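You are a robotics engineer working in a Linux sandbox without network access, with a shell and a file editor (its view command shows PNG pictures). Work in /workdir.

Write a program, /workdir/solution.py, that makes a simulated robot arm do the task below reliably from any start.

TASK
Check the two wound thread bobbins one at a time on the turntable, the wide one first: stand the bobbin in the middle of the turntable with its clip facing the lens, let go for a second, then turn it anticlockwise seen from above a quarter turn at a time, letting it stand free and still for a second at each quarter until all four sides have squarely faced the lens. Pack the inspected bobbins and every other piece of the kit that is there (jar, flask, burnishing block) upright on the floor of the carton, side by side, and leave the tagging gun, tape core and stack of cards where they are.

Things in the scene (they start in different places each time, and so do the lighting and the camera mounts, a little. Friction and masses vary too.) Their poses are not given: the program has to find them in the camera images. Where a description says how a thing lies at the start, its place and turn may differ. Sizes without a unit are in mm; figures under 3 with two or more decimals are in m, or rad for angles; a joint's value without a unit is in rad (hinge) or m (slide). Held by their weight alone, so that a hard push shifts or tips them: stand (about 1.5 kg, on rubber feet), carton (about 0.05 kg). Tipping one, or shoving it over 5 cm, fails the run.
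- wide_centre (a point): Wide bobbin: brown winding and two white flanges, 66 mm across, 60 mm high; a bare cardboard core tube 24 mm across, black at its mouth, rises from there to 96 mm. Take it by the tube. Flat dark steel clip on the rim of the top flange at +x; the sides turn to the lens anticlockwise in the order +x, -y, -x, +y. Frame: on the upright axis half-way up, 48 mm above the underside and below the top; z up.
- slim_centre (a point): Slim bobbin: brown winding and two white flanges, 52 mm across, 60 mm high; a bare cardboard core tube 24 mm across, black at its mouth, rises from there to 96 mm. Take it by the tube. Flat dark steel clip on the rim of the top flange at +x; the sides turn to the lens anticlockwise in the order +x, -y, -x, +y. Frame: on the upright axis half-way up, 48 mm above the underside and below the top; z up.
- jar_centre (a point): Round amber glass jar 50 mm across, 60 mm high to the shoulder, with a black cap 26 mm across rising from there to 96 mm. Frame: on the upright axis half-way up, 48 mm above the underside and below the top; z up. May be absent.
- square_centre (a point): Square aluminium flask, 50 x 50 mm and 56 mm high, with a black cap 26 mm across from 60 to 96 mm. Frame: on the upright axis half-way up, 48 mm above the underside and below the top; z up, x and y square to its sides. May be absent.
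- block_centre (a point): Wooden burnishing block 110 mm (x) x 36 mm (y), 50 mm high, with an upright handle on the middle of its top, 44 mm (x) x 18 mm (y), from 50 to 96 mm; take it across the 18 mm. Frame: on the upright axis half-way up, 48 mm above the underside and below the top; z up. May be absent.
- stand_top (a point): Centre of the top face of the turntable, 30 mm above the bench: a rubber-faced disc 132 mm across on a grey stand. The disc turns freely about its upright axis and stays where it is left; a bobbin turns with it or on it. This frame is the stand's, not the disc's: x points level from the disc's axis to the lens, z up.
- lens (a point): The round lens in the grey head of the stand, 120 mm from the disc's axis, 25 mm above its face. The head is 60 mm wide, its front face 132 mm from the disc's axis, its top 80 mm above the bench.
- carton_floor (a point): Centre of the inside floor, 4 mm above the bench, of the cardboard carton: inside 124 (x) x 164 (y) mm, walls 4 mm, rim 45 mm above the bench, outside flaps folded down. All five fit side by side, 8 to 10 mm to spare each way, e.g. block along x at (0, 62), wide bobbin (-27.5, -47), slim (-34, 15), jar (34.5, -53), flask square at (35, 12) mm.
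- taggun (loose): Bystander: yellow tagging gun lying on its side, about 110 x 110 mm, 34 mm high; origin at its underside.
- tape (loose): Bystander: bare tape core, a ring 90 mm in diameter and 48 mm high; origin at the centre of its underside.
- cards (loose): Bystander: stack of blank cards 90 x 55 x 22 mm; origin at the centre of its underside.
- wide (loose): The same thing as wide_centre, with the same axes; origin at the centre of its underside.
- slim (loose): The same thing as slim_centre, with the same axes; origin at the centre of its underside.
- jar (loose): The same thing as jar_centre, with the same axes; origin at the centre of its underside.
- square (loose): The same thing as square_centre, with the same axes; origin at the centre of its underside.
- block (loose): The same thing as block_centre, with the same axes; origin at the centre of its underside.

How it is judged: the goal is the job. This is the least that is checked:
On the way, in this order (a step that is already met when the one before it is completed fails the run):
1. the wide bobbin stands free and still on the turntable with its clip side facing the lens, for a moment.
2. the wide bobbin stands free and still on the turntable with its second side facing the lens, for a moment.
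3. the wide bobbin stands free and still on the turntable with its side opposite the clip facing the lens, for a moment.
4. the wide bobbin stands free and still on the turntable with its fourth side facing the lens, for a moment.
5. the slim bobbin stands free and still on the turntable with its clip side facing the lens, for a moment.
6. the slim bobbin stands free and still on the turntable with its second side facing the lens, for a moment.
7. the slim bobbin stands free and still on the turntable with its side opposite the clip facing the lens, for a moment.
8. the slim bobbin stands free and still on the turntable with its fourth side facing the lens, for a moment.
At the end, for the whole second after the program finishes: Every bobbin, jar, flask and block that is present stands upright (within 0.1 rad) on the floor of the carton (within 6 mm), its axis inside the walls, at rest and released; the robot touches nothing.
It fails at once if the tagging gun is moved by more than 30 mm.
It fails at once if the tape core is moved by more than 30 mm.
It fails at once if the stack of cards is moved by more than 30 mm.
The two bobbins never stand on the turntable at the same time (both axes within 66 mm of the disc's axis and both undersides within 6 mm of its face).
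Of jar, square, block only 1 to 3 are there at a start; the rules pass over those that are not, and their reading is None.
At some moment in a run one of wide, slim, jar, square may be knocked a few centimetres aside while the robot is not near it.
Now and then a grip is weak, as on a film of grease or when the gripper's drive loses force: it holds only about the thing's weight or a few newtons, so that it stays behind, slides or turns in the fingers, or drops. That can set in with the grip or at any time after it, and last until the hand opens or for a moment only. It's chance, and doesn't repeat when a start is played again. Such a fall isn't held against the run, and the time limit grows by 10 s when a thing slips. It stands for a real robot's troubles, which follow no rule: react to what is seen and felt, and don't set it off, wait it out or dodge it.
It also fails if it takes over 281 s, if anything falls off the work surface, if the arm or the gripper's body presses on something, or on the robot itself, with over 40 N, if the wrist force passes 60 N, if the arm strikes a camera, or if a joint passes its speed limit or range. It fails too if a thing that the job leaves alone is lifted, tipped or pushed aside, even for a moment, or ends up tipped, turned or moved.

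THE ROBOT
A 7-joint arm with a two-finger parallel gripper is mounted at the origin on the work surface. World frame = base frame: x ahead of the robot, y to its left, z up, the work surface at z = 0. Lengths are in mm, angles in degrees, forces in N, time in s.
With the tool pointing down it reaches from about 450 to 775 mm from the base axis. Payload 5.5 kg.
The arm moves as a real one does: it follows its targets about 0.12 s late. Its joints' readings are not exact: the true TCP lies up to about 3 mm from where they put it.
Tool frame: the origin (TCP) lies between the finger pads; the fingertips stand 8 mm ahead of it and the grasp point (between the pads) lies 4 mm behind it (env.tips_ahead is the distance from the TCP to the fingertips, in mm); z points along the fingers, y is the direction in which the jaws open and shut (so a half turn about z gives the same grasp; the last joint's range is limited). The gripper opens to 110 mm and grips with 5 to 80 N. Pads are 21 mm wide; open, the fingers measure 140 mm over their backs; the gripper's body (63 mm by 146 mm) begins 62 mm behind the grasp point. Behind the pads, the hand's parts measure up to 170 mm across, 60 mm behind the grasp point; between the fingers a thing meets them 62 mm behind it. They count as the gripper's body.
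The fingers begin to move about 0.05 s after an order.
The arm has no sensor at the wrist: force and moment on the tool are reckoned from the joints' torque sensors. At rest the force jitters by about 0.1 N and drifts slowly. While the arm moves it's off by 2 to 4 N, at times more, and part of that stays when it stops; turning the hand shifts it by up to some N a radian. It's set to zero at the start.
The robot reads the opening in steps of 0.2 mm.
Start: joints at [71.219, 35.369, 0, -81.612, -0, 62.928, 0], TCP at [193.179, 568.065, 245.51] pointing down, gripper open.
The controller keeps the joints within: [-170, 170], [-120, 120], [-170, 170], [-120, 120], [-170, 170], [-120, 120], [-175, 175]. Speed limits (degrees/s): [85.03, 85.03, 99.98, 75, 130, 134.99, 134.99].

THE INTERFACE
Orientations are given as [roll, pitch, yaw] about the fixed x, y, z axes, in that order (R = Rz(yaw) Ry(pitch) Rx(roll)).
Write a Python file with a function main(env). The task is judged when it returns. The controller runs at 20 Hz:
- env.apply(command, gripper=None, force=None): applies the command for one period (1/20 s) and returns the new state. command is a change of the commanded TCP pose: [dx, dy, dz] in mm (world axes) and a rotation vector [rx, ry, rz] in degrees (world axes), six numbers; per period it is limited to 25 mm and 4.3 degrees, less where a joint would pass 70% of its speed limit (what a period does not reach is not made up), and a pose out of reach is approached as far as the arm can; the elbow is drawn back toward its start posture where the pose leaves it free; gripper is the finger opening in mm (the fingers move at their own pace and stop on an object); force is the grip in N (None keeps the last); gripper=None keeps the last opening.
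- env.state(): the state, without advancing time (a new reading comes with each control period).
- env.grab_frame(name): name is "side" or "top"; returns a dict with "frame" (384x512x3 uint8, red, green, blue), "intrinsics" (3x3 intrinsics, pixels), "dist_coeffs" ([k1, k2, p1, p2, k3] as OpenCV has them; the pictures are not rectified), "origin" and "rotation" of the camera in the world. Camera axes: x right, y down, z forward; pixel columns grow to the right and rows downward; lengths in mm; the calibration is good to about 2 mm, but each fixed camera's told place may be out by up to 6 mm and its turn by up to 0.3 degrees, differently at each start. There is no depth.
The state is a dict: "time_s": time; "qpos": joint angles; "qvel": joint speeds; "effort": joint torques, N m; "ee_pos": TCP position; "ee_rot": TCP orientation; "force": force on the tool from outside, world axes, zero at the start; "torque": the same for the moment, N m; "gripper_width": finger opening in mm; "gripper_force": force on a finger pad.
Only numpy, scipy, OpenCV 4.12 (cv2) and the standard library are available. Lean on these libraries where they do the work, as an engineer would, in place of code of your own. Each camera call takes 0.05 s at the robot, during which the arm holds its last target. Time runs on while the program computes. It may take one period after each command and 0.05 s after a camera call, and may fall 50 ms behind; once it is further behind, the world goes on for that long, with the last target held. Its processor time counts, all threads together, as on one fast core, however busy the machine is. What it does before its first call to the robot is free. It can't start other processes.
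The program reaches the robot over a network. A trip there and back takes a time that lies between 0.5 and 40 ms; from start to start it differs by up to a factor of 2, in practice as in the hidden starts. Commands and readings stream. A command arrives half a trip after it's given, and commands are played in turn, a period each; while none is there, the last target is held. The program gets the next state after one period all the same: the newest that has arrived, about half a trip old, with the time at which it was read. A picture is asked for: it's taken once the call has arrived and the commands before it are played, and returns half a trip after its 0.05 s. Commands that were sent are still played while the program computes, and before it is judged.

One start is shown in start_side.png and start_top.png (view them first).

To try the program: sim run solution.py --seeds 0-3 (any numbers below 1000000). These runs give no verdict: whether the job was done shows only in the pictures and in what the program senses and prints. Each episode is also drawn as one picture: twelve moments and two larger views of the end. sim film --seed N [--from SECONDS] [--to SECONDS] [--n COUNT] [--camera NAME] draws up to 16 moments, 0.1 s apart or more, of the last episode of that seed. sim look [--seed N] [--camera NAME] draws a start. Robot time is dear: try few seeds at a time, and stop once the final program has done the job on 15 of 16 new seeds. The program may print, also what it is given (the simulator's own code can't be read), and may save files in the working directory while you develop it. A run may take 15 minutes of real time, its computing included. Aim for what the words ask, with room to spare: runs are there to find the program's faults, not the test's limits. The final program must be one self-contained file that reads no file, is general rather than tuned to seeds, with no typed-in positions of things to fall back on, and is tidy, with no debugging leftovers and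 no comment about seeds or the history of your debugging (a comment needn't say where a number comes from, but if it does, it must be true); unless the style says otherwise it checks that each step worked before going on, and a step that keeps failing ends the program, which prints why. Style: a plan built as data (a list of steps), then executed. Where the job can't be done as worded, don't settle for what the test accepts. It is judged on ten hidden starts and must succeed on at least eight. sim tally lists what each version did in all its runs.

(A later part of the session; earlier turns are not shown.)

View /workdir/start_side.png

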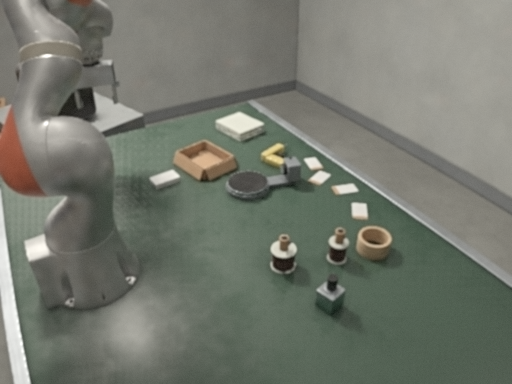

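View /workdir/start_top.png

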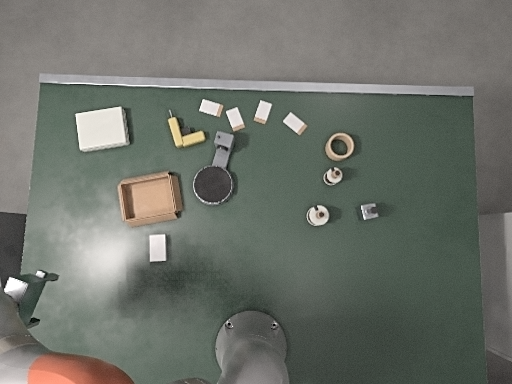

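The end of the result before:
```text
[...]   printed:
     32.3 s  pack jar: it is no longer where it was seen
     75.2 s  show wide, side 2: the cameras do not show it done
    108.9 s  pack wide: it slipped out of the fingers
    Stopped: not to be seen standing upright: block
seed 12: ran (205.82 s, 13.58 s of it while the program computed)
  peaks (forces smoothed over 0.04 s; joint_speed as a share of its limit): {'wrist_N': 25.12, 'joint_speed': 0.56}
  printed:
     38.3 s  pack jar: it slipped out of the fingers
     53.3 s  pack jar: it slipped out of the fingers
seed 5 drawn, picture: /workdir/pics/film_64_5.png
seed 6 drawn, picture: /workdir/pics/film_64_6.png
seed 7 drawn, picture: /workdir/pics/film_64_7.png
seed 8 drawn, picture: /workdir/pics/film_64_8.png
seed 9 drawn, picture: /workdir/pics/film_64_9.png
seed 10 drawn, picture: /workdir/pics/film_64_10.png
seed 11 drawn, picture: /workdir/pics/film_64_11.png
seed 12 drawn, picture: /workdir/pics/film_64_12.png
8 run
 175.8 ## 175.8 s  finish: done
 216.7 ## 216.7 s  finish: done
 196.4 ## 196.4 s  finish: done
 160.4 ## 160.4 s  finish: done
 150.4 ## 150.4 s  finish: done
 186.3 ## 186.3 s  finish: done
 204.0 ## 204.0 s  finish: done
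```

```bash
cd /workdir; python3 - <<'E'
from util import *; import re
np.set_printoptions(precision=1,suppress=True,linewidth=220)
for run in (5,6,8,10,11,12):
    L,sh,h=pickle.load(open('data/run%d.pkl'%run,'rb'))
    for k in range(1,len(L)):
        if L[k,16]==0 and L[k,7]<13 and L[k-1,7]>=13:
            j=k
            while L[j,16]==0: j-=1
            print(run,'t %.1f after grip %.1f'%(L[k,0],L[k,0]-L[j,0]),'at',L[k,1:4],'from',L[j,1:4]); 
            i=np.arange(max(j+2,k-42),k+1,3); print('   gf',L[i,8],'\n   w ',L[i,7],'\n   z ',L[i,3],'\n   fz',L[i,6])
E
grep -B8 -A12 "slipped" data/run11.txt; tail -22 data/run11.txt; sed -n 11,24p data/run6.txt; grep -B1 "slipped" -A0 data/run{5,6,8,10,12}.txt >/dev/null; for r in 5 6 8 10 12; do grep -B9 "slipped" data/run$r.txt | grep -E "see (wide|slim|jar) |##"; done
```

View /workdir/pics/film_64_11.png

```text
5 t 28.7 after grip 1.1 at [ 459.  -162.5  111.4] from [ 459.  -162.5   76. ]
   gf [16. 16. 16. 16. 16. 16. 16.  0.] 
   w  [23.5 23.5 23.5 23.5 23.5 23.5 23.5 11.1] 
   z  [ 76.   76.   76.   76.6  78.7  79.9  86.3 111.4] 
   fz [ 0.  -0.1 -0.8 -3.2 -3.8 -3.2 -3.9 -0.2]
5 t 39.5 after grip 1.1 at [ 458.6 -162.6  111.4] from [ 458.6 -162.6   76. ]
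   gf [16. 16. 16. 16. 16. 16. 16.  0.] 
   w  [23.5 23.5 23.5 23.5 23.5 23.5 23.5 11.1] 
   z  [ 76.   76.   76.   76.7  78.8  79.9  86.4 111.4] 
   fz [ 0.1  0.  -0.9 -1.7 -1.8 -1.5 -3.8 -0.6]
6 t 102.8 after grip 1.2 at [530.1  33.2 140.3] from [530.   33.1 106. ]
   gf [16.  13.8 13.6 13.6 13.6 13.6 13.6 13.6] 
   w  [23.5 23.5 23.5 23.5 23.5 23.5 23.5 22.5] 
   z  [106.  106.  106.  106.6 108.7 109.9 114.6 133.6] 
   fz [ 0.1 -0.1 -0.4 -1.7 -1.2 -1.7 -4.3 -1.7]
8 t 88.3 after grip 1.2 at [522.5 -22.1 141.2] from [522.3 -22.1 106. ]
   gf [16.  12.9 12.7 12.7 12.7 12.7 12.7 12.6] 
   w  [23.5 23.5 23.5 23.5 23.5 23.5 23.5 22.3] 
   z  [106.  106.  106.  106.6 108.8 109.9 115.3 134.8] 
   fz [ 0.1 -0.4 -0.9 -2.4 -2.5 -2.4 -5.5 -2.7]
10 t 108.2 after grip 1.2 at [ 571.  -275.8  119.5] from [ 570.9 -275.7   76. ]
   gf [16.  13.3 13.2 13.2 13.2 13.2 13.2  0. ] 
   w  [23.5 23.5 23.5 23.5 23.5 23.5 23.5 14.5] 
   z  [ 76.   76.   76.   76.5  78.6  79.9  85.4 109.6] 
   fz [ 1.5  1.3  1.  -0.3 -0.1 -1.6 -3.5  0.2]
11 t 105.4 after grip 1.2 at [418.1  55.3 140.2] from [418.   55.3 106. ]
   gf [16.  16.  16.  16.  16.  16.  16.  15.9] 
   w  [23.5 23.5 23.5 23.5 23.5 23.5 23.5 22.5] 
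   z  [106.  106.  106.  106.6 108.7 109.9 114.7 133.6] 
   fz [ 2.4  2.5  2.1 -0.9  0.4 -0.1 -2.9 -1.9]
12 t 33.5 after grip 1.2 at [ 600.4 -308.   120.1] from [ 600.3 -308.    76. ]
   gf [16.   8.   7.9  7.9  7.9  7.9  7.9  0. ] 
   w  [25.7 25.9 25.9 25.9 25.9 25.9 25.7 17.7] 
   z  [ 76.   76.   76.   76.6  78.7  79.9  85.2 109.1] 
   fz [ 0.4  0.4  0.2 -1.2 -1.4 -1.5 -5.2  0.6]
12 t 48.5 after grip 1.2 at [ 599.2 -306.2  120.1] from [ 599.1 -306.3   76. ]
   gf [16.   8.4  8.3  8.3  8.3  8.3  8.3  0. ] 
   w  [25.7 25.9 25.9 25.9 25.9 25.9 25.7 17.7] 
   z  [ 76.   76.   76.   76.6  78.7  79.9  85.2 109.1] 
   fz [ 1.2  1.2  0.8 -0.2 -0.2 -0.9 -3.1 -2. ]
 103.7 lower [106.  60.   8.] False [418.   55.2 106.   12.4   0. ]
 104.5 grip True 23.473999999999997 16.003598123788834
 108.9 see carton True [447.1 260.    0.  169.5] 0.75 0.78 
 108.9 see wide True [410.2  55.   30.  238. ] 0.88 0.85 
 108.9 see slim True [ 448.5 -452.1    0.   109.9] 0.81 0.85 
 108.9 see block True [ 534.3 -116.6    0.     5.1] 0.70 0.81 
 108.9 see square True [ 543.3 -201.2    0.    42.6] 0.82 0.74 
 108.9 see jar True [421.5 318.4   4.   71. ] 0.72 0.75 [ 35.8 -52.8]
 108.9 ## 108.9 s  pack wide: it slipped out of the fingers
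 113.0 lower [106.  60.   8.] False [417.8  55.3 106.   13.    0. ]
 113.8 grip True 23.473999999999997 15.99998563528061
 118.3 lower [83. 32.  5.] False [478.6 274.9  83.   37.1   0. ]
 118.8 lower [77.  8.  3.] True [478.6 274.9  80.3  37.1   0. ]
 121.1 lower [78.8  8.   3. ] True [488.7 301.5  80.2  37.1   0. ]
 123.8 see carton True [447.  260.1   0.  169.5] 0.74 0.86 
 123.8 see wide True [479.9 300.3   4.  262.8] 0.81 0.83 [-25.  -45.6]
 123.8 see slim True [ 448.5 -452.1    0.   109.9] 0.82 0.84 
 123.8 see block True [ 534.3 -116.6    0.     5.2] 0.71 0.81 
 123.8 see square True [ 543.3 -201.1    0.    42.2] 0.84 0.74 
 123.8 see jar True [423.3 318.4   4.   71. ] 0.73 0.74 [ 34. -53.]
 123.8 learn [-0.6  0.8] raw -4.3 res 0.0 [ 7.1 -0.3 -0.3 -0.3  1.3  1.4]
 121.1 lower [78.8  8.   3. ] True [488.7 301.5  80.2  37.1   0. ]
 123.8 see carton True [447.  260.1   0.  169.5] 0.74 0.86 
 123.8 see wide True [479.9 300.3   4.  262.8] 0.81 0.83 [-25.  -45.6]
 123.8 see slim True [ 448.5 -452.1    0.   109.9] 0.82 0.84 
 123.8 see block True [ 534.3 -116.6    0.     5.2] 0.71 0.81 
 123.8 see square True [ 543.3 -201.1    0.    42.2] 0.84 0.74 
 123.8 see jar True [423.3 318.4   4.   71. ] 0.73 0.74 [ 34. -53.]
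 123.8 learn [-0.6  0.8] raw -4.3 res 0.0 [ 7.1 -0.3 -0.3 -0.3  1.3  1.4]
 123.8 ## 123.8 s  pack wide: done
 128.6 lower [76. 60.  8.] False [ 541.6 -116.6   76.     5.2    0. ]
 129.4 grip True 17.908 15.930130183696747
 135.8 lower [83. 32.  5.] False [444.5 205.1  83.  -10.5   0. ]
 136.4 lower [77.  8.  3.] True [444.5 205.1  80.  -10.5   0. ]
 138.0 lower [78.5  8.   3. ] True [443.6 200.1  79.9 -10.5   0. ]
 140.8 see carton True [446.9 259.9   0.  169.7] 0.74 0.84 
 140.8 see wide True [480.  300.1   4.  263. ] 0.81 0.84 [-25.4 -45.4]
 140.8 see slim True [ 448.4 -452.1    0.   109.9] 0.82 0.84 
 140.8 see block False [436.8 197.2   4.  -11.5] 0.39 0.49 [-1.3 63.4]
 140.8 see block False [381.  213.6   4.   94.3] 0.50 0.50 [56.6 57.3]
 140.8 see square True [ 543.4 -201.2    0.    42.7] 0.84 0.74 
 140.8 see jar True [422.9 318.    4.   71. ] 0.73 0.75 [ 34.  -52.9]
 140.8 ## Stopped: not to be seen standing upright: block
   0.0 slots {'jar': array([ 34.4, -54.4]), 'wide': array([-25.7, -46.4]), 'block': array([ 0. , 61.4]), 'slim': array([-33.4,  14.8]), 'square': array([28.2, 10.4])}
  14.4 lower [76. 60.  8.] False [ 316.5 -343.6   76.  -130.3    0. ]
  15.4 grip True 23.473999999999997 15.998284220695496
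  18.9 grip True 23.473999999999997 16.000148355960846
  23.2 see carton True [455.4 277.    0.  175.3] 0.73 0.84 
  23.2 see wide False [ 316.5 -349.1    0.    94.7] -0.02 0.39 
  23.2 see wide True [ 328.7 -283.7    0.    94.6] 0.85 0.87 
  23.2 see slim True [ 585.  -326.6    0.   140. ] 0.84 0.80 
  23.2 see block True [ 619.6 -133.4    0.   138.4] 0.75 0.88 
  23.2 see square True [ 532.9 -236.4    0.     9.1] 0.87 0.78 
  23.2 see jar True [ 486.1 -109.     0.     0. ] 0.79 0.85 
  23.2 ##  23.2 s  calibrate wide: the cameras do not show it done
  29.2 lower [76. 60.  8.] False [ 328.7 -283.7   76.  -130.4    0. ]
  30.1 grip True 23.473999999999997 15.998167991638184
  22.3 ##  22.3 s  calibrate wide: done
  33.0 see wide True [ 455.3 -160.7    0.   166.8] 0.86 0.87 
  33.0 see slim True [ 651.  -101.9    0.   215. ] 0.84 0.83 
  33.0 ##  33.0 s  show wide, side 1: it slipped out of the fingers
  43.8 see wide True [ 455.  -160.4    0.   166.8] 0.86 0.87 
  43.8 see slim True [ 651.3 -102.     0.   215. ] 0.83 0.83 
  43.8 ##  43.8 s  show wide, side 1: it slipped out of the fingers
  98.1 ##  98.1 s  show wide, side 4: done
 106.5 see wide True [526.2  31.2  30.  261.1] 0.91 0.85 
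 106.5 see slim True [ 585.  -326.6    0.   140.1] 0.84 0.80 
 106.5 see jar True [422.6 333.1   4.   50.5] 0.68 0.71 [ 36.3 -53.2]
 106.5 ## 106.5 s  pack wide: it slipped out of the fingers
  83.6 see wide True [521.2 -25.2  30.  290.1] 0.90 0.86 
  83.6 ##  83.6 s  show wide, side 4: done
  92.1 see wide True [521.3 -25.1  30.  290. ] 0.90 0.87 
  92.1 see slim True [ 570.1 -230.6    0.   200.4] 0.81 0.85 
  92.1 see jar True [435.3 225.4   4.   45.2] 0.68 0.74 [ 31.4 -51.8]
  92.1 ##  92.1 s  pack wide: it slipped out of the fingers
 101.1 ## 101.1 s  pack block: done
 112.8 see wide True [378.6 292.3   4.  275.8] 0.73 0.76 [-22.4 -47.5]
 112.8 see slim True [ 569.2 -275.3    0.   281.1] 0.92 0.88 
 112.8 ## 112.8 s  show slim, side 1: it slipped out of the fingers
  22.7 ##  22.7 s  calibrate wide: done
  38.3 see wide True [704.5 -73.2   0.  232.4] 0.86 0.83 
  38.3 see slim True [ 526.8 -216.5    0.    73.1] 0.80 0.88 
  38.3 see jar True [ 597.8 -303.     0.     0. ] 0.72 0.86 
  38.3 ##  38.3 s  pack jar: it slipped out of the fingers
  53.3 see wide True [704.5 -73.2   0.  232.5] 0.86 0.83 
  53.3 see slim True [ 526.7 -216.6    0.    73.1] 0.80 0.88 
  53.3 see jar True [ 596.7 -301.4    0.     0. ] 0.71 0.86 
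  53.3 ##  53.3 s  pack jar: it slipped out of the fingers
```

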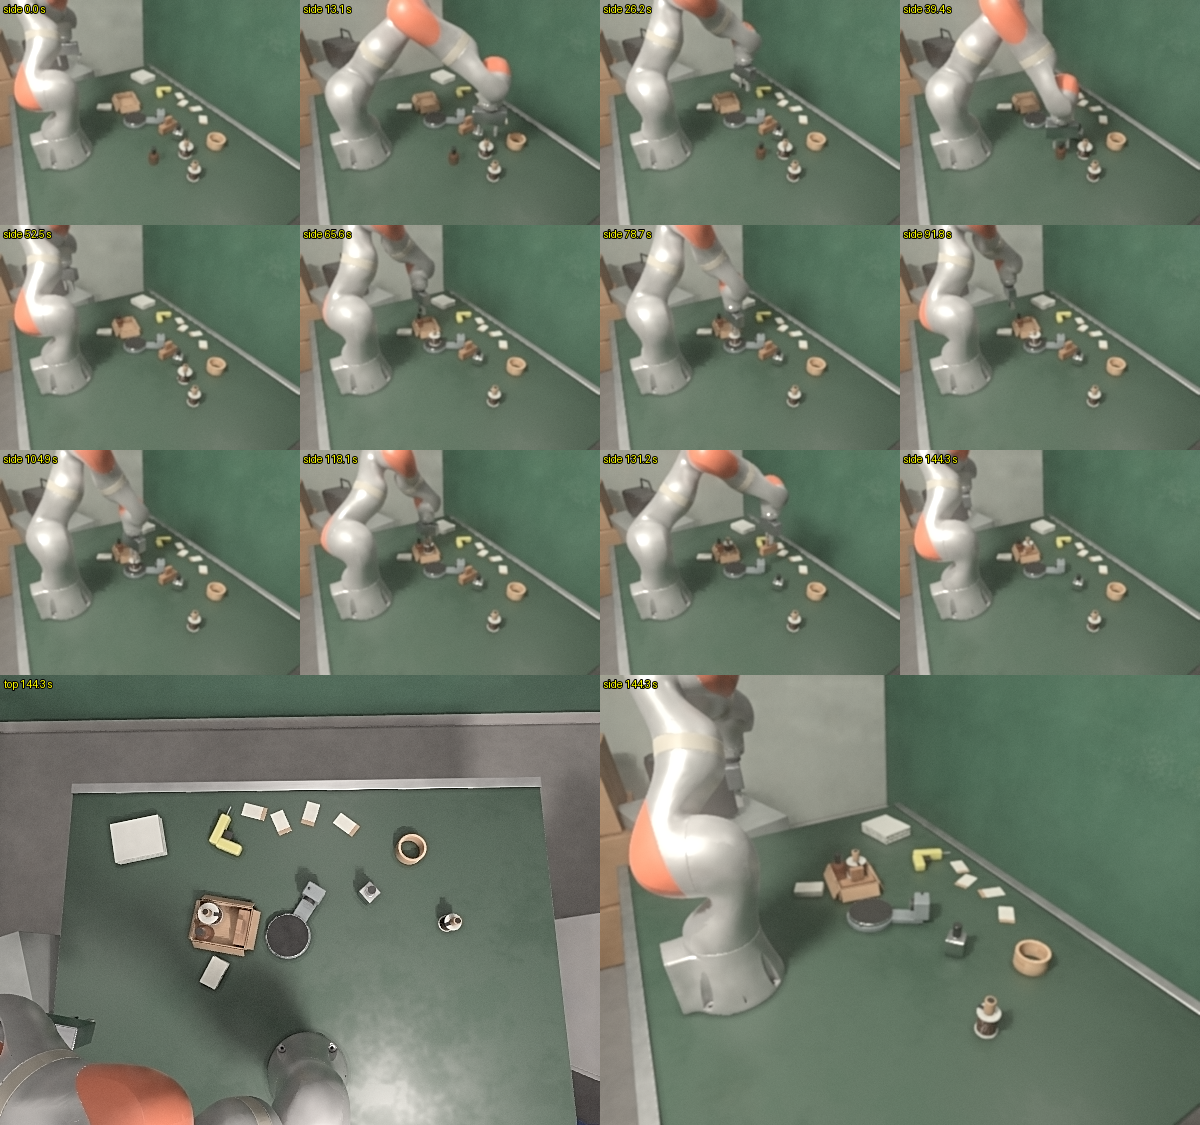

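```bash
cd /workdir; python3 - <<'E'
s=open('solution.py').read()
old=s[s.index("        self.compared = cv2.dilate(np.uint8(cover"):s.index("        if not self.compared.any():")]
s=s.replace(old,'''        outline = cv2.dilate(np.uint8(cover > 0.1), np.ones((3, 3))) > 0
        clear = np.ones_like(outline)
        for other in hidden_by:
            clear &= view.cover(*other, self.window) < 0.15
        self.compared = outline & clear
        if shape.shadowed:
            self.compared &= shares[..., 0] < 0.1
        self.background = self.fill_in(~outline * np.float32(clear + 0.02))
''')
s=s.replace('''"""The patch with its unknown pixels filled in from the known ones."""
        stack = np.dstack([self.patch * known[..., None], np.float32(known)])''','''"""The patch filled in from its pixels, each weighted by how well it is known to be background."""
        stack = np.dstack([self.patch * known[..., None], known])''')
s=s.replace('''    "gun": Shape(''','''    "rim": Shape(carton()[2:]),
    "gun": Shape(''')
s=s.replace('''            hidden_by = [(shape, place + shift) for shape, place in self.solids(nearer)]
''','''            walls = [(SHAPES["rim"], self.poses["carton"])] if pose[2] == CARTON_FLOOR else []
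            hidden_by = [(shape, place + shift) for shape, place in self.solids(nearer) + walls]
''')
open('solution.py','w').write(s)
E
cat > t16.py <<'E'
from util import *; from solution import *; import sys
np.set_printoptions(precision=1,suppress=True,linewidth=200)
R=[]
for run in map(int,sys.argv[1:]):
    L,shots,hist=pickle.load(open('data/run%d.pkl'%run,'rb'))
    sc=Scene.__new__(Scene); sc.poses={}; prev=None
    for t in sorted({h[0] for h in hist}):
        H=[h for h in hist if h[0]==t]
        old=dict(sc.poses)
        for h in H[::-1]:
            if h[2] or h[1]=='block': sc.poses[h[1]]=h[3]
        sh=[s for s in shots if abs(s[0]-t)<.01][:3]
        if len(H)<3: continue
        views=[View(c,[s[2] for s in sh if s[1]==c]) for c in('top','side')]
        if t==0: sc.side_shift=np.median([fit(views[1],SHAPES[n],p,rounds=10).pose-p for n,p in sc.poses.items()],0)*[1,1,0,0]
        for n in sc.kit():
            if sc.poses[n][2]==4:
                sc.top,sc.side=views; s=sc.sight(n,sc.poses[n]); o=[h for h in H if h[1]==n][0]
                e=None
                if old[n][2]!=4:
                    sc.top,sc.side=prev; q=sc.sight(n,sc.poses[n]); e=q.score if q else 0
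                R.append((n,run,t,s.score,.6*o[4]+.4*o[5],e,distance(s.top.pose,o[3])))
        prev=views
for n in KIT:
    r=[x for x in R if x[0]==n]
    if r: print(n,'new min %.2f med %.2f | old min %.2f med %.2f | empty max %.2f | shift max %.1f'%(min(x[3] for x in r),np.median([x[3] for x in r]),min(x[4] for x in r),np.median([x[4] for x in r]),max(x[5] for x in r if x[5] is not None),max(x[6] for x in r)))
E
OMP_NUM_THREADS=1 OPENBLAS_NUM_THREADS=1 python3 t16.py {0..12}
python3 - <<'E'
from util import *; import re
np.set_printoptions(precision=1,suppress=True,linewidth=220)
for run in range(1,13):
    L,sh,h=pickle.load(open('data/run%d.pkl'%run,'rb'))
    held=(L[:,16]==0)&(L[:,7]>15); k=np.flatnonzero(np.diff(held*1)); o=[]
    for a,b in zip(k[::2],k[1::2]):
        g=L[a+4:b-1,8]
        if len(g) and g.min()<15.3: w=np.flatnonzero(g<15.3); o.append('t%.0f hold %.1fs weak %.1f..%.1f gf %.1f'%(L[a,0],L[b,0]-L[a,0],w[0]*.05,w[-1]*.05,g.min()))
    z=[float(m[1]) for m in re.finditer(r'lower \[(?:83|109)\. .*True \[\S* *\S+ +\S+ +(\S+)',open('data/run%d.txt'%run).read())]
    print(run,o,z)
E
grep -h -E "see .* 4\. " data/run{1..12}.txt | awk '{print $3,$(NF-1),$NF}' | tr -d '[]' | sort | awk '{if($1!=p)printf "\n%s: ",$1; p=$1; printf "%.0f,%.0f ",$2,$3}' | cut -c1-600
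```

```text
wide new min 0.69 med 0.81 | old min 0.67 med 0.75 | empty max 0.34 | shift max 0.7
slim new min 0.65 med 0.75 | old min 0.61 med 0.68 | empty max 0.44 | shift max 0.5
block new min 0.53 med 0.64 | old min 0.43 med 0.60 | empty max 0.59 | shift max 4.2
square new min 0.69 med 0.72 | old min 0.64 med 0.72 | empty max 0.27 | shift max 0.6
jar new min 0.66 med 0.75 | old min 0.61 med 0.70 | empty max 0.55 | shift max 2.4
1 [] []
2 ['t32 hold 9.8s weak 0.6..0.6 gf 14.6', 't134 hold 2.6s weak 1.3..1.4 gf 13.8'] []
3 ['t14 hold 0.3s weak 0.0..0.0 gf 12.0'] []
4 [] []
5 [] []
6 ['t102 hold 1.2s weak 0.0..0.9 gf 13.6', 't144 hold 5.2s weak 4.7..4.7 gf 13.8'] [-83.6]
7 [] []
8 ['t87 hold 1.2s weak 0.0..0.9 gf 12.7'] [29.0]
9 [] []
10 ['t47 hold 3.0s weak 0.0..2.7 gf 8.2', 't107 hold 1.1s weak 0.0..0.8 gf 13.2'] []
11 [] []
12 ['t32 hold 1.1s weak 0.0..0.9 gf 7.9', 't47 hold 1.1s weak 0.0..0.9 gf 8.3'] []

block: -0,61 -0,60 -1,61 -1,60 -1,61 -1,61 -1,61 -1,62 -1,63 -1,63 -2,64 -2,64 0,61 0,62 0,61 2,61 2,63 2,63 3,61 3,62 3,61 57,57 
jar: -50,0 -51,0 -51,0 29,-51 29,-51 30,-48 30,-49 30,-55 30,-56 30,-52 30,-55 30,-51 30,-52 30,-56 31,-52 31,-52 32,-52 32,-55 33,-55 33,-55 33,-55 33,-55 33,-55 34,-55 34,-53 34,-53 34,-57 34,-51 34,-57 34,-57 34,-57 35,-52 35,-52 35,-53 35,-53 35,-53 35,-50 35,-56 36,-55 36,-53 36,-53 36,-53 36,-53 
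slim: -32,14 -32,14 -32,14 -32,16 -32,14 -32,14 -32,16 -32,22 -32,22 -32,16 -32,22 -33,16 -33,17 -33,17 -33,15 -33,15 -33,15 -34,15 -34,15 -34,22 -34,22 -34,22 -34,16 -34,16 -34,16 -34,13 -34,15 -34,13 -34,14 19,40 40,0 
square: 10,0 10,0 25,12 26,12 26,12 26,12 26,16 26,16 28,17 28,17 28,10 28,10 29,13 29,11 29,13 30,9 30,9 30,11 
wide: -21,0 -22,-47 -22,-47 -22,-48 -22,-48 -22,-48 -22,-47 -23,-21 -23,-21 -24,-48 -24,-48 -24,-48 -24,-48 -25,-46 -25,-44 -25,-44 -25,-45 -25,-45 -25,-46 -25,-46 -25,-46 -25,-46 -26,-39 -26,-45 -26,-46 -26,-39 -26,-45 -26,-42 -26,-47 -26,-42 -26,-44 -26,-47 -26,-40 -26,-40 -27,-38 -27,-38 -27,-38 -27,-45 -27,-47 -27,-48 -27,-45 -27,-45 -27,-45 -27,-48 -27,-48 -27,-48 -28,-44 -28,-44 -28,-44 -38,0
```

```bash
cd /workdir; cp solution.py v1.py; python3 - <<'E'
s=open('solution.py').read()
def rep(a,b,n=1):
    global s
    assert s.count(a)>=1,a
    s=s.replace(a,b)
def between(a,b,new):
    global s
    i=s.index(a); j=s.index(b,i); s=s[:i]+new+s[j:]

between("class Shape:","# ---------------------------------------------------------------------------- fitting",'''def on_its_side(parts, rest_height):
    """The parts of a piece that lies with its top toward +x and its middle above the origin."""
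    return [[f._replace(corners=f.corners[:, [2, 0, 1]] + (-KIT_HEIGHT / 2, 0, rest_height)) for f in part]
            for part in parts]


class Shape:
    """A list of parts, stacked along `axis`, packed for quick drawing; label 0 is the background.

    `symmetry` is the turn after which it looks the same, None if it is round. `brightness` weighs
    brightness against hue in comparisons. If `shadowed`, the first part is not compared at all.
    """

    def __init__(self, parts, symmetry=None, brightness=1.0, shadowed=False, axis=(0, 0, 1)):
        faces = [face._replace(group=(k, face.group)) for k, part in enumerate(parts) for face in part]
        colours = {face.group: face.colour for face in faces}
        self.colours = np.array([(0, 0, 0), *colours.values()], np.float32)
        self.labels = [list(colours).index(face.group) + 1 for face in faces]
        self.points = np.vstack([face.corners for face in faces]).astype(float)
        self.starts = np.cumsum([0] + [len(face.corners) for face in faces])
        self.normals = np.array([np.cross(c[1] - c[0], c[2] - c[1]) for c, _, _ in faces])
        self.yaws = np.arange(0, symmetry, 15) if symmetry else [0]
        self.free = [0, 1, 3] if symmetry else [0, 1]
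        self.channels = CHANNELS * np.float32([brightness, 1, 1])
        self.shadowed, self.axis = shadowed, axis

    def placed(self, pose):
        """Corner points, face normals and axis in the world."""
        turn = Rotation.from_euler("z", pose[3], degrees=True).as_matrix()
        return self.points @ turn.T + pose[:3], self.normals @ turn.T, turn @ self.axis


CAP = cylinder(12, 60, 96, BLACK)
KIT_PARTS = {
    "wide": bobbin(33, with_clip=False),
    "slim": bobbin(26, with_clip=False),
    "block": [box(-55, 55, 18, 0, 50, WOOD), box(-22, 22, 9, 50, 96, WOOD)],
    "square": [box(-25, 25, 25, 0, 56, STEEL, MIRRORED_BENCH), CAP],
    "jar": [cylinder(24.5, 0, 56, AMBER, AMBER), CAP],
}
BRIGHTNESS = {"wide": 1, "slim": 1, "block": 1, "square": 1, "jar": 0.35}  # a shadow is as dark as the jar
SHAPES = {
    "disc": Shape(turntable()),
    "lens_arm": Shape(lens_arm(), 360),
    "stand": Shape(lens_arm()[:1] + turntable() + lens_arm()[1:], 360),
    "carton": Shape(carton(), 180, brightness=0.45, shadowed=True),
    "rim": Shape(carton()[2:]),
    "gun": Shape(tagging_gun(), 360),
    "cards": Shape([box(-45, 45, 27.5, 0, 22, WHITE)], 180),
    "tape": Shape([cylinder(45, 0, 48, (215, 180, 140)), spot(36, 48, (100, 90, 70))]),
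    **{name: Shape(parts, KIT[name].symmetry, BRIGHTNESS[name]) for name, parts in KIT_PARTS.items()},
}
WITH_CLIP = {name: Shape(bobbin(KIT[name].radius, with_clip=True), 360) for name in BOBBINS}
LYING = {name: Shape(on_its_side(parts, KIT[name].radius + KIT[name].half[1]), 360, BRIGHTNESS[name], axis=(1, 0, 0))
         for name, parts in {**KIT_PARTS, "square": [box(-25, 25, 25, 0, 56, STEEL, STEEL), CAP]}.items()}


''')
rep("points, normals = shape.placed(pose)","points, normals, axis = shape.placed(pose)")
rep("for i in np.flatnonzero(facing):","for i in np.flatnonzero(facing)[::1 if axis @ (self.origin - pose[:3]) > 0 else -1]:")

between("Sighting = namedtuple","def around(",'''Sighting = namedtuple("Sighting", "score top side")
LEAST_SCORE = {"stand": 0.45, "carton": 0.45, "gun": 0.62, "tape": 0.6, "cards": 0.7,
               "wide": 0.64, "slim": 0.68, "block": 0.55, "square": 0.66, "jar": 0.52}


class Scene:
    """Where everything is, as the top camera sees it."""

    def __init__(self, env):
        self.env = env
        self.poses, self.sightings = {}, {}
        self.side_shift = np.zeros(4)  # by which the side camera disagrees with the top one
        self.take_pictures()
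        self.survey()

    def picture(self, camera, frames):
        return View(camera, [self.env.grab_frame(camera) for _ in range(frames)])

    def take_pictures(self):
        self.top, self.side = self.picture("top", 2), self.picture("side", 1)

    def kit(self, but=None):
        return [name for name in KIT if name in self.poses and name != but]

    def is_lying(self, name):
        return self.sightings[name].top.shape is LYING[name]

    def solids(self, names):
        return [(self.sightings[name].top.shape, self.poses[name]) for name in names]

    def in_carton(self, point):
        return turned(point[:2] - self.poses["carton"][:2], -self.poses["carton"][3])

    def support(self, point):
        """Height of the surface on which a thing at this point rests."""
        if distance(point, self.poses["stand"]) < DISC_RADIUS:
            return DISC_TOP
        return CARTON_FLOOR if (np.abs(self.in_carton(point)) < CARTON_HALF).all() else 0

    def survey(self):
        """Find everything, the large things first, painting out each before seeking the next."""
        disc = fit(self.top, SHAPES["disc"], self.top.search(SHAPES["disc"], 0, BENCH)[0]).pose
        discs = (self.top, disc, 1), (self.side, fit(self.side, SHAPES["disc"], disc).pose, 0.7)
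        yaw = max(range(0, 360, 4), key=lambda yaw: sum(
            weight * Match(view, SHAPES["lens_arm"], np.r_[pose[:3], yaw], [(SHAPES["disc"], pose)]).explained()
            for view, pose, weight in discs))
        self.keep("stand", self.sight("stand", SHAPES["stand"], np.r_[disc[:3], yaw]))
        for name in ("carton", "gun", "tape", "cards", *KIT):
            if self.keep(name, best_of(self.seek(name, SHAPES[name], 0, BENCH, self.poses))):
                shifts = [sighting.side.pose - sighting.top.pose for sighting in self.sightings.values()]
                self.side_shift = np.median(shifts, axis=0) * (1, 1, 0, 0)
            if "stand" not in self.poses or name not in self.poses and name in ("carton", *BOBBINS):
                raise Failure("cannot find the " + (name if "stand" in self.poses else "stand"))

    def sight(self, name, shape, pose):
        """Fit a thing in both pictures, near the pose; None if it would be out of sight."""
        near = [other for other in self.kit(but=name) if distance(self.poses[other], pose) < 200]
        walls = [(SHAPES["rim"], self.poses["carton"])] if pose[2] == CARTON_FLOOR else []
        matches = []
        for view, shift in ((self.top, 0), (self.side, self.side_shift)):
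            nearer = [other for other in near
                      if name == "carton" or distance(self.poses[other], view.origin) < distance(pose, view.origin)]
            hidden_by = [(solid, place + shift) for solid, place in self.solids(nearer) + walls]
            try:
                matches.append(fit(view, shape, pose + shift, hidden_by, rounds=20 if name == "carton" else 8))
            except Mishap:
                return None
            pose = matches[0].pose
        top, side = matches
        return Sighting(0.6 * top.likeness() + 0.4 * side.likeness(), top, side)

    def seek(self, name, shape, z, area, ignored):
        """Sightings of a thing at height z in an area, with the `ignored` things painted out."""
        sightings = (self.sight(name, shape, pose) for pose in self.top.search(shape, z, area, self.solids(ignored)))
        return [s for s in sightings if s and (name not in KIT or self.has_room(name, s.top.pose))]

    def has_room(self, name, pose):
        """Whether a piece can rest here, within reach and without being inside another thing."""
        for other in self.kit(but=name):
            place, piece = self.poses[other], KIT[other]
            outside = np.maximum(np.abs(turned(pose[:2] - place[:2], -place[3])) - piece.half, 0)
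            if np.linalg.norm(outside) < piece.radius + 10:
                return False
        on_flaps = pose[2] == 0 and (np.abs(self.in_carton(pose)) < CARTON_HALF + 30).all()
        return self.support(pose) == pose[2] and not on_flaps and distance(pose, BASE) < 860

    def keep(self, name, sighting, allowance=0.0):
        """Adopt the sighting if it is convincing."""
        if sighting is None or sighting.score < LEAST_SCORE[name] - allowance:
            return False
        pose = sighting.top.pose.copy()
        if name in BOBBINS and sighting.top.shape is SHAPES[name]:
            expected = self.poses[name][3] if name in self.poses else None
            pose[3] = clip_angle(name, (sighting.top, sighting.side), expected)
            if expected is not None and abs(wrap(expected - pose[3])) < 7:  # within the noise: average the two
                pose[3] += wrap(expected - pose[3]) / 2
        self.poses[name], self.sightings[name] = pose, sighting
        return True

    def confirm(self, name):
        """Whether the latest pictures show the thing standing where it is expected."""
        sighting = self.sight(name, SHAPES[name], self.poses[name])
        if sighting is None or distance(sighting.top.pose, self.poses[name]) > (10 if name == "block" else 7):
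            return False
        return self.keep(name, sighting, allowance=0.15 if self.poses[name][2] == CARTON_FLOOR else 0.05)

    def find(self, name):
        """Seek a thing afresh in the latest pictures, a piece standing or lying; return whether it was found."""
        others = self.kit(but=name)
        if name not in KIT:
            return self.keep(name, best_of(self.seek(name, SHAPES[name], 0, around(self.poses[name], 65), others)))
        places = [(0, BENCH, [other for other in self.poses if other != name]),
                  (DISC_TOP, around(self.poses["stand"], 60), others),
                  (CARTON_FLOOR, around(self.poses["carton"], 65), others)]
        sightings = []
        for shape in (SHAPES[name], LYING[name]):
            sightings += [sighting for place in places for sighting in self.seek(name, shape, *place)]
            if sightings and best_of(sightings).score > LEAST_SCORE[name] + 0.12:
                break
        return self.keep(name, best_of(sightings), allowance=0.08)

    def has_moved(self, name):
        """Whether the side camera, which sees under the hand, shows the thing gone from its place."""
        before = self.sightings[name].side
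        now = fit(self.picture("side", 1), before.shape, before.pose, before.hidden_by, rounds=3)
        return distance(now.pose, before.pose) > 9 or now.likeness() < before.likeness() - 0.25


def best_of(sightings):
    return max(sightings, key=lambda sighting: sighting.score, default=None)


''')
rep('''PERIOD = 0.05
''','''PERIOD = 0.05
BASE = (0, 0)
''')
s=s.replace(", (0, 0))",", BASE)")
rep("TRAVEL_HEIGHT = 160  # of the TCP with the hand empty\n","TRAVEL_HEIGHT = 160  # of the TCP with the hand empty\nSWING_HEIGHT = 210  # of the TCP while the hand tilts\nUPRIGHT_REACH = (422, 775)  # from the base, with the hand pointing down\n")

between("def joint_angles(","def arc(",'''def fingers(path):
    """The direction in which the fingers point, for each of the hand poses."""
    tilt = np.radians(path[:, 4:])
    return np.c_[np.sin(tilt) * direction(path[:, 3]), -np.cos(tilt)]


def joint_angles(path):
    """Rough angles of joints 1, 2, 4, 5, 6 and 7 along a path of hand poses, with the elbow upright."""
    shoulder_height, upper_arm, forearm, hand = 360, 420, 400, 275
    pointing = fingers(path)
    wrist = path[:, :3] - hand * pointing - (0, 0, shoulder_height)
    reach, swing = np.linalg.norm(wrist, axis=1), bearing(wrist)
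    elbow = np.arccos(np.clip((reach ** 2 - upper_arm ** 2 - forearm ** 2) / (2 * upper_arm * forearm), -1, 1))
    shoulder = np.arccos(wrist[:, 2] / reach) - elbow / 2
    forearm_frame = Rotation.from_euler("ZY", np.c_[np.radians(swing), shoulder + elbow])
    x, y, z = forearm_frame.inv().apply(pointing).T
    return np.c_[swing, np.degrees(np.c_[shoulder, elbow, np.arctan2(y, x), np.arccos(z)]), swing - path[:, 3]]


def is_comfortable(path):
    """Whether the path keeps the joints clear of their limits and the wrist clear of its singularity."""
    _, _, elbow, roll, bend, spin = np.abs(joint_angles(path)).T
    return ((20 < elbow) & (elbow < 117) & (roll < 135) & (18 < bend) & (bend < 112) & (spin < 130)).all()


def hand_points(pose, opening):
    """Points on the fingers, the gripper's body and the wrist."""
    def grid(half_x, ys, zs):
        return np.stack(np.meshgrid([-half_x, 0, half_x], ys, zs), axis=-1).reshape(-1, 3)

    finger = opening / 2 + np.array([0, 7.5, 15])
    points = np.vstack([grid(11, np.r_[finger, -finger], np.linspace(8, -66, 7)),
                        grid(32, np.linspace(-75, 75, 9), np.linspace(-66, -140, 5)),
                        grid(70, np.linspace(-70, 70, 7), np.linspace(-190, -340, 6))])
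    return orientation(pose).apply(points) + pose[:3]


''')
rep("JOINT_RATES = np.array([50, 48, 42, 78])","JOINT_RATES = np.array([50, 48, 42, 50, 60, 78])")
rep('''self.state["gripper_width"] < self.held_width - 5:
            self.held_width = None
''','''self.state["gripper_width"] < self.held_width - 3:
            self.opening, self.held_width = self.held_width + 12, None
            self.step_to(self.with_height(max(self.pose[2], self.state["ee_pos"][2] + 3)))
''')
between("    def grip(self","    def release(",'''    def squeeze(self, width):
        """Close gently on something of this width."""
        self.set_jaws(min(self.opening, width + 10), 90)
        self.set_jaws(width - 4, 45)
        self.opening = 0
        self.wait(0.3)

    def grip(self, width):
        """Take hold of something of this width, afresh if the grip feels weak."""
        for _ in range(3):
            self.squeeze(width)
            if abs(self.state["gripper_width"] - width) > 2.5:
                raise Mishap("the jaws closed to %.1f mm" % self.state["gripper_width"])
            if self.state["gripper_force"] > 0.92 * GRIP_FORCE:
                self.held_width = self.state["gripper_width"]
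                return
            self.release(width + 10)
        raise Mishap("the grip stays weak")

''')

between("class Job:","def describe(",'''class Job:
    """Each action does its step if that is still needed, looks, and returns whether it is done."""

    def __init__(self, env):
        self.arm = Arm(env)
        self.lookout = self.arm.pose.copy()  # from here the arm hides nothing
        self.scene = Scene(env)
        self.calibration = Calibration()
        self.plan = make_plan(self.scene.kit())
        self.slots = lay_out([step.piece for step in self.plan if step.action == "pack"])
        self.in_hand = None  # the piece last reached for, until it has been let go in good order
        self.last_release = Release(None, None, [], 0)
        self.just_looked_again = False

    # ---- actions

    def calibrate(self, step):
        """Centre a bobbin between the jaws where it stands, and see where the camera puts it."""
        self.take(step.piece, self.grip_heading(step.piece), centre=True)
        self.let_go(step.piece, self.where(step.piece), both_axes=True)
        self.look_at_all()
        return bool(self.calibration.rows)

    def show(self, step):
        """Have the bobbin stand free in the middle of the turntable with one side to the lens."""
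        name, stand = step.piece, self.scene.poses["stand"]
        if not self.facing_lens(name, step.side):
            goal = self.calibration.to_arm(np.r_[stand[:2], DISC_TOP, stand[3] + 90 * step.side])
            if distance(self.where(name), goal) < 4:
                self.turn_on_disc(name, goal)
            else:
                self.transfer(name, goal)
            self.look_at_turntable(name)
        self.arm.wait(self.last_release.time + DWELL - self.arm.state["time_s"])
        return self.facing_lens(name, step.side)

    def pack(self, step):
        """Have the piece stand in its slot, first moving any that has strayed into the slot."""
        name = step.piece
        if not self.in_slot(name):
            intruders = [other for other, place in self.contents(but=name).items()
                         if gaps(name, self.slots[name], {other: place})[0, -1] < -3 and not self.in_slot(other)]
            self.put_in_slot(intruders[0] if intruders else name)
        return self.in_slot(name)

    def finish(self, _):
        """Check that everything stands in the carton, and put back a piece that does not."""
        self.look_at_all()
        strays = [name for name in self.slots if not self.is_packed(name)]
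        if strays and not self.scene.is_lying(strays[0]):
            self.pack(Step("pack", strays[0]))
        return not strays

    def recover(self):
        """After a mishap: open the hand, get it clear and take a fresh look."""
        arm = self.arm
        arm.held_width = None
        arm.come_to_rest()
        arm.release(max(arm.opening, arm.state["gripper_width"] + 8 * (arm.opening == 0), 34))
        self.last_release = Release(None, None, [], arm.state["time_s"])
        self.look_at_all()

    # ---- checks

    def facing_lens(self, name, side):
        pose, stand = self.scene.poses[name], self.scene.poses["stand"]
        squarely = abs(wrap(pose[3] - stand[3] - 90 * side)) < 5
        return squarely and distance(pose, stand) < 4 and not self.scene.is_lying(name)

    def is_packed(self, name):
        return self.scene.poses[name][2] == CARTON_FLOOR and not self.scene.is_lying(name)

    def in_slot(self, name):
        pose, symmetry = self.scene.poses[name], KIT[name].symmetry
        askew = abs(wrap(pose[3] - self.scene.poses["carton"][3], symmetry)) if symmetry else 0
        off = np.abs(self.scene.in_carton(pose) - self.slots[name])
        return self.is_packed(name) and (off < (12 if name == "block" else 7, 7)).all() and askew < 10

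    def awkward_pieces(self):
        """Those that lie on their side or stand where the upright hand cannot reach."""
        nearest, farthest = UPRIGHT_REACH
        return [name for name in self.scene.kit() if self.scene.is_lying(name)
                or not (self.is_packed(name) or nearest < distance(self.where(name), BASE) < farthest)]

    # ---- looking

    def where(self, name):
        return self.calibration.to_arm(self.scene.poses[name])

    def contents(self, but):
        """The other pieces in the carton, in its frame."""
        return {name: self.scene.in_carton(self.scene.poses[name])
                for name in self.scene.kit(but) if self.is_packed(name)}

    def travel(self, pose):
        tilting = pose[4] or self.arm.pose[4]
        self.arm.rise_to(SWING_HEIGHT if tilting else TRAVEL_HEIGHT)
        self.arm.follow(arc(self.arm.pose, pose))

    def look_from(self, pose):
        self.travel(pose)
        self.arm.come_to_rest()
        self.scene.take_pictures()

    def look_at_all(self):
        heading = np.clip(self.arm.pose[3], self.lookout[3] - 110, self.lookout[3] + 110)
        self.look_from(np.r_[self.lookout[:3], heading, 0])
        names = ["carton", *self.scene.kit()]
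        for name in [name for name in names if name == self.in_hand or not self.scene.confirm(name)]:
            if not self.find_once_at_rest(name):
                raise Failure("the %s is not to be seen, standing or lying flat" % name)
        self.in_hand = None
        self.learn_from_release()

    def find_once_at_rest(self, name):
        """Seek a thing, again and again while it is not found or is still rolling."""
        for _ in range(3):
            if self.scene.find(name) and (name not in KIT or not self.scene.is_lying(name)):
                return True
            self.scene.take_pictures()
            if name in KIT and self.scene.is_lying(name):
                again = self.scene.sight(name, LYING[name], self.scene.poses[name])
                if again and distance(again.top.pose, self.scene.poses[name]) < 2 and self.scene.keep(name, again, 0.08):
                    return True
        return False

    def look_at_turntable(self, name):
        """Swing just far enough aside to see the bobbin."""
        stand = self.where("stand")
        aside = max(distance(stand, BASE), 500) * direction(bearing(stand) + 32)
        self.look_from(np.r_[aside, TRAVEL_HEIGHT + 10, bearing(stand) - 15, 0])
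        if self.scene.confirm(name):
            self.learn_from_release()
        else:
            self.look_at_all()

    def learn_from_release(self):
        release, self.last_release = self.last_release, self.last_release._replace(axes=[])
        if release.piece not in BOBBINS or self.scene.is_lying(release.piece):
            return
        seen = self.scene.poses[release.piece]
        if distance(self.where(release.piece), release.place) < (8 if self.calibration.rows else 17):
            for axis in release.axes:
                self.calibration.learn(seen, release.place, axis, 1.5 if seen[2] == CARTON_FLOOR else 0.6)

    # ---- keeping clear

    def obstacles(self, but):
        """Upright cylinders (x, y, radius, top) that enclose what is on the bench."""
        found = []
        for name in self.scene.poses:
            if name != but:
                pose = self.where(name)
                lying = name in KIT and self.scene.is_lying(name)
                for x, y, radius, top in [(0, 0, 62, 66)] if lying else HULLS[name]:
                    found.append([*(pose[:2] + turned((x, y), pose[3])), radius, pose[2] + top])
        return np.array(found)

    def grip_heading(self, name, goal=None, turn=0):
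        """A heading that leaves room for the fingers and the wrist, here and after a turn at the goal."""
        pose, piece, obstacles = self.where(name), KIT[name], self.obstacles(but=name)
        goal = pose if goal is None else goal
        headings = pose[3] + np.arange(-900, 900, 180 if name == "block" else 15)

        def wrist(heading):
            return max(abs(heading - bearing(pose)), abs(heading + turn - bearing(goal)))

        def merit(heading):
            return min(room(gripping(pose, heading), piece.knob + 24, obstacles),
                       room(gripping(goal, heading + turn), piece.knob + 10, obstacles), 7) - 0.01 * wrist(heading)

        limit = max(150, min(map(wrist, headings)))
        return max((heading for heading in headings if wrist(heading) <= limit), key=merit)

    def carry_path(self, name, end):
        """A low way for the held piece, with little under it on which it could fall."""
        obstacles = self.obstacles(but=name)
        reach = KIT[name].radius + np.hypot(*KIT[name].half) + 8
        options = []
        for bulge in np.linspace(-0.3, 0.3, 9) * distance(self.arm.pose, end):
            path = arc(self.arm.pose, end, bulge)
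            radii = distance(path, BASE)
            nearest, farthest = min(440, radii[0], radii[-1]) - 1, max(740, radii[0], radii[-1]) + 1
            if nearest < radii.min() and radii.max() < farthest:
                under = ((distance(path[:, None], obstacles) < obstacles[:, 2] + reach) * obstacles[:, 3]).max(1)
                path[:, 2] = max(under.max() + SAG + GRIP_HEIGHT, self.arm.pose[2])
                options.append((under.max() + under.mean() + 0.05 * abs(bulge), path))
        return min(options, key=lambda option: option[0])[1]

    # ---- handling

    def descend_on(self, name, hand, opening, clear_height):
        """Bring the open hand down around a piece, unless that has moved since it was seen."""
        arm = self.arm
        arm.rise_to(TRAVEL_HEIGHT)
        arm.opening = opening
        self.travel(np.r_[hand[:2], SWING_HEIGHT if hand[4] else TRAVEL_HEIGHT, hand[3:]])
        arm.move(arm.with_height(clear_height))
        arm.settle()
        self.in_hand = name
        self.just_looked_again = not self.just_looked_again and self.scene.has_moved(name)
        if self.just_looked_again:
            raise Mishap("it is no longer where it was seen")
        if arm.lower(hand[2], 30 if hand[4] else 60, 8):
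            raise Mishap("the fingers met something on the way down")

    def take(self, name, heading, centre=False, at=None):
        """Grip a piece by its top; to `centre` it, first squeeze it from the other two sides."""
        arm, piece, obstacles = self.arm, KIT[name], self.obstacles(but=name)
        place = self.where(name) if at is None else at
        first = heading + centre * (90 if heading < bearing(place) else -90)
        spares = range(20 if self.calibration.rows else 36, 8, -4)
        fitting = [spare for spare in spares if all(room(gripping(place, h), piece.knob + spare, obstacles) > 3
                                                    for h in np.linspace(first, heading, 7))]
        opening = piece.knob + max(fitting, default=8)
        self.descend_on(name, gripping(place, first), opening, place[2] + KIT_HEIGHT + 20)
        if centre:
            arm.squeeze(piece.knob)
            arm.release(opening)
            arm.move(gripping(place, heading))
            arm.settle()
        arm.grip(piece.knob)

    def let_go(self, name, pose, both_axes=False):
        arm = self.arm
        axes = [direction(arm.pose[3] + 90)] + both_axes * [direction(arm.pose[3])]
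        place = arm.state["ee_pos"]
        arm.release(KIT[name].knob + 10)
        self.scene.poses[name] = self.calibration.to_camera(np.r_[place[:2], pose[2:]])
        self.last_release = Release(name, place, axes, arm.state["time_s"])
        self.in_hand = None

    def turn_on_disc(self, name, goal):
        turn = wrap(goal[3] - self.where(name)[3])
        self.take(name, bearing(goal) - turn / 2, at=goal)
        self.arm.move(self.arm.pose + (0, 0, 1.5, 0, 0))  # eased, so as not to drag at the stand
        self.arm.move(self.arm.pose + (0, 0, 0, turn, 0))
        self.arm.come_to_rest()
        self.arm.lower(self.arm.pose[2] - 1.4, 7, 3)
        self.let_go(name, goal)

    def put_in_slot(self, name):
        carton, slot = self.scene.poses["carton"], self.slots[name]
        entry, goal = (self.calibration.to_arm(np.r_[carton[:2] + turned(point, carton[3]), CARTON_FLOOR, carton[3]])
                       for point in (entry_point(name, slot, self.contents(but=name)), slot))
        self.transfer(name, goal, entry)
        self.look_at_all()

    def transfer(self, name, goal, entry=None):
        """Carry a piece to the goal; with an `entry`, come down there and slide it to the goal."""
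        arm, origin = self.arm, self.where(name)
        if entry is None:
            entry, turn = goal, wrap(goal[3] - origin[3])
        else:
            swing, symmetry = bearing(goal) - bearing(origin), KIT[name].symmetry
            turn = swing + (wrap(goal[3] - origin[3] - swing, symmetry) if symmetry else 0)
        heading = self.grip_heading(name, goal, turn)
        self.take(name, heading, centre=name in ("jar", "square") and origin[2] != CARTON_FLOOR)
        if not self.carry_to(name, gripping(entry, heading + turn)):
            self.carry_to(name, gripping(origin, heading))
            raise Mishap("something was in the way of setting it down")
        if distance(entry, goal) > 0.5:
            arm.rise_to(arm.pose[2] + 2.5)
            arm.move(np.r_[goal[:2], arm.pose[2:]], 35)
            arm.settle()
            arm.lower(arm.pose[2] - 4, 8, 3)
        self.let_go(name, np.r_[goal[:3], origin[3] + turn])

    def carry_to(self, name, hand):
        """Lift the held piece and set it down at a hand pose; return whether it got all the way down."""
        path = self.carry_path(name, hand)
        self.arm.rise_to(self.arm.pose[2] + 4, 40)
        self.arm.rise_to(path[0, 2])
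        self.arm.follow(path)
        return self.set_down(hand[2])

    def set_down(self, level):
        """Lower the hand until the held piece stands, which should be at `level`; return whether it is."""
        self.arm.settle()
        if not self.arm.lower(level + 3, 32, 5):
            self.arm.lower(level - 5, 8, 3)
        return self.arm.pose[2] < level + SAG

    # ---- pieces that have fallen over or out of reach

    def rescue(self, name):
        """Take the piece with the hand tilted, and stand it upright on a free part of the bench."""
        arm, lying = self.arm, self.scene.is_lying(name)
        width = 44 if lying and name == "block" else KIT[name].knob
        pick, place = self.plan_rescue(name, width + 18)
        self.descend_on(name, pick, width + 18, pick[2] + 42)
        arm.grip(width)
        arm.rise_to(SWING_HEIGHT, 120)
        arm.follow(arc(arm.pose, np.r_[place[:2], SWING_HEIGHT, place[3:]]), 250)
        arm.move(arm.with_height(place[2] + SAG + 10), 120)
        self.set_down(place[2])
        arm.release(width + 18)
        self.look_at_all()

    def plan_rescue(self, name, opening):
        """Hand poses at which to take the piece and to set it down."""
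        pose, piece, obstacles = self.where(name), KIT[name], self.obstacles(but=name)
        facing, grasp = bearing(pose), GRIP_HEIGHT + 4

        def hand(point, heading, tilt):
            """With the middle of the pads at the point."""
            pose = np.r_[point, heading, tilt]
            return pose + np.r_[4 * fingers(pose[None])[0], 0, 0]

        if self.scene.is_lying(name):
            point = np.r_[pose[:2] + (grasp - KIT_HEIGHT / 2) * direction(pose[3]),
                          pose[2] + max(piece.radius + piece.half[1], 23)]
            heading = facing + wrap(pose[3] - facing, 180)
            sign = 1 if abs(wrap(pose[3] - heading)) < 90 else -1
            ways = [(hand(point, heading, -sign * tilt), sign * (90 - tilt)) for tilt in (35, 45, 25, 15, 5)]
        else:
            heading = facing + (wrap(pose[3] - facing, 180) if name == "block" else 0)
            ways = [(hand(pose[:3] + (0, 0, grasp), heading, tilt), tilt) for tilt in (-15, 15, -30, 30, -45, 45)]
        spots = np.array([r * direction(angle) for r in range(470, 700, 25) for angle in range(-56, 50, 4)])
        clearance = (distance(spots[:, None], obstacles) - obstacles[:, 2]).min(1)
        spots = spots[clearance > piece.radius + np.hypot(*piece.half) + 25]
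        for pick, tilt in ways:
            if not is_comfortable(np.array([pick, raised(pick)])) or room(pick, opening, obstacles) < 1:
                continue
            for spot in sorted(spots, key=lambda spot: distance(spot, pose)):
                for heading in sorted(bearing(spot) + np.arange(-90, 91, 30), key=lambda h: abs(h - pick[3])):
                    place = hand(np.r_[spot, grasp], heading, tilt)
                    if is_comfortable(np.vstack([arc(raised(pick), raised(place))[::5], place])) \\
                            and room(place, opening, obstacles) > 15:
                        return pick, place
        raise Failure("the hand has no room to pick up the %s where it is" % name)


''')
rep('''def arc(start''','''def gripping(pose, heading):
    """The upright hand's pose at a piece that stands at `pose`."""
    return np.r_[pose[:2], pose[2] + GRIP_HEIGHT, heading, 0]


def raised(hand):
    return np.r_[hand[:2], SWING_HEIGHT, hand[3:]]


def room(hand, opening, obstacles):
    """Least gap between the hand and the obstacles, beside them or above them."""
    points = hand_points(hand, opening)[:, None]
    return np.maximum(distance(points, obstacles) - obstacles[:, 2], points[..., 2] - obstacles[:, 3]).min()


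def arc(start''')
rep('''# The arrangement in the carton''','''# Upright cylinders (x, y, radius, top) that enclose each thing, in its own frame.
HULLS = {
    "wide": [(0, 0, 33, 60), (0, 0, 12, 96)],
    "slim": [(0, 0, 26, 60), (0, 0, 12, 96)],
    "block": [(x, 0, 25, 50) for x in (-38, 0, 38)] + [(x, 0, 11, 96) for x in (-14, 0, 14)],
    "square": [(0, 0, 35, 56), (0, 0, 13, 96)],
    "jar": [(0, 0, 25, 60), (0, 0, 13, 96)],
    "stand": [(0, 0, 71, 30), (100, 0, 36, 18), (150, 0, 42, 80)],
    "carton": [(x, y, 12, 45) for x in (-73, 73) for y in range(-90, 91, 15)]
    + [(x, y, 12, 45) for y in (-93, 93) for x in range(-60, 61, 15)],
    "gun": [(0, 0, 85, 34)],
    "tape": [(0, 0, 45, 48)],
    "cards": [(0, 0, 53, 22)],
}
# The arrangement in the carton''')
rep("KIT_HEIGHT, SHOULDER = 96, 60","KIT_HEIGHT = 96")
rep("ATTEMPTS = 5\n","DWELL = 1.5  # a bobbin stands free at least this long at each quarter\nATTEMPTS = 6\n")
between("# Footprint (a rect","BOBBINS =",'''# Footprint (a rectangle of these half sizes, grown by the radius), width of the part that is
# gripped, and the turn after which the piece looks the same (None if it is round).
Piece = namedtuple("Piece", "half radius knob symmetry")
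KIT = {
    "wide": Piece((0, 0), 33, 24, None),
    "slim": Piece((0, 0), 26, 24, None),
    "block": Piece((55, 18), 0, 18, 180),
    "square": Piece((25, 25), 0, 26, 90),
    "jar": Piece((0, 0), 25, 26, None),
}
''')
rep('''    room = CARTON_HALF - piece.half - piece.radius
    columns = [room - points, room + points]''','''    play = CARTON_HALF - piece.half - piece.radius
    columns = [play - points, play + points]''')
rep('''    room = np.minimum(gaps(name, slot + offsets, others).min(1), 8)
    return slot + offsets[np.argmax(room -''','''    clearance = np.minimum(gaps(name, slot + offsets, others).min(1), 8)
    return slot + offsets[np.argmax(clearance -''')
rep('''                if getattr(job, step.action)(step):
                    break
                trouble = "the cameras do not show it done"
''','''                awkward = job.awkward_pieces()
                if awkward:
                    trouble = "the %s had fallen over or was out of reach" % awkward[0]
                    job.rescue(awkward[0])
                elif getattr(job, step.action)(step):
                    break
                else:
                    trouble = "the cameras do not show it done"
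''')
open('solution.py','w').write(s)
d=open('dev.py').read()
d=d.replace("    S.print=","""    wrapf(S.Job,'plan_rescue',lambda self,a,r: note('rescue',*r))
    if os.path.exists('hook.py'): exec(open('hook.py').read(),dict(S=S,e=e,note=note,np=np,wrapf=wrapf))
    S.print=""").replace("note('see',a[0],r,","note('see',a[0],'LYING' if s.top.shape in S.LYING.values() else '',r,")
open('dev.py','w').write(d)
E
cat > hook.py <<'E'
# test only: let go of each piece part-way through its first carry, to exercise the recovery
rng=np.random.default_rng(); done=set()
def carry_to(self,name,hand,orig=S.Job.carry_to):
    if name in done: return orig(self,name,hand)
    done.add(name)
    path=self.carry_path(name,hand); self.arm.rise_to(path[0,2]); n=[0]; st=self.arm.step_to
    ob=self.obstacles(but=name); st_=self.where('stand')
    d=np.abs(S.distance(path,st_)-72); at=path[np.argmin(d+rng.uniform(0,25,60))]
    def step(p):
        if n[0]==0 and S.distance(p,at)<50: n[0]=1; self.arm.opening=40; note('DROP',name,p)
        elif n[0]>0:
            n[0]+=1
            if n[0]==5: self.arm.opening=0
        st(p)
    self.arm.step_to=step
    try:
        self.arm.follow(path); self.arm.wait(.6)
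    finally: del self.arm.step_to
    return self.set_down(hand[2])
S.Job.carry_to=carry_to
mp=S.make_plan; S.make_plan=lambda p:[s for s in mp(p) if s.action!='show']
E
./run.sh 0; grep -E "DROP|LYING|False \[.*\] [-0-9]|rescue|##|grip|none" data/run0.txt
```

```text
seed 0: ran (42.9 s, 13.83 s of it while the program computed)
  peaks (forces smoothed over 0.04 s; joint_speed as a share of its limit): {'wrist_N': 6.91, 'joint_speed': 0.55}
  printed:
     37.5 s  pack jar: it slipped out of the fingers
    Stopped: the hand has no room to pick up the jar where it is
seed 0 drawn, picture: /workdir/pics/film_65_0.png
1 run
  19.2 grip None 23.473999999999997 16.000109016895294
  23.6 ##  23.6 s  calibrate wide: done
  32.6 grip None 25.652 15.999970436096191
  33.7 DROP jar [613.6 -99.4 151.   -7.9   0. ]
  37.5 see jar LYING True [634.6 -89.5   0.   73.9] 0.81 0.77 
  37.5 see jar LYING True [634.6 -89.6   0.   73.9] 0.80 0.78 
  37.5 ##  37.5 s  pack jar: it slipped out of the fingers
  37.5 ## Stopped: the hand has no room to pick up the jar where it is
```

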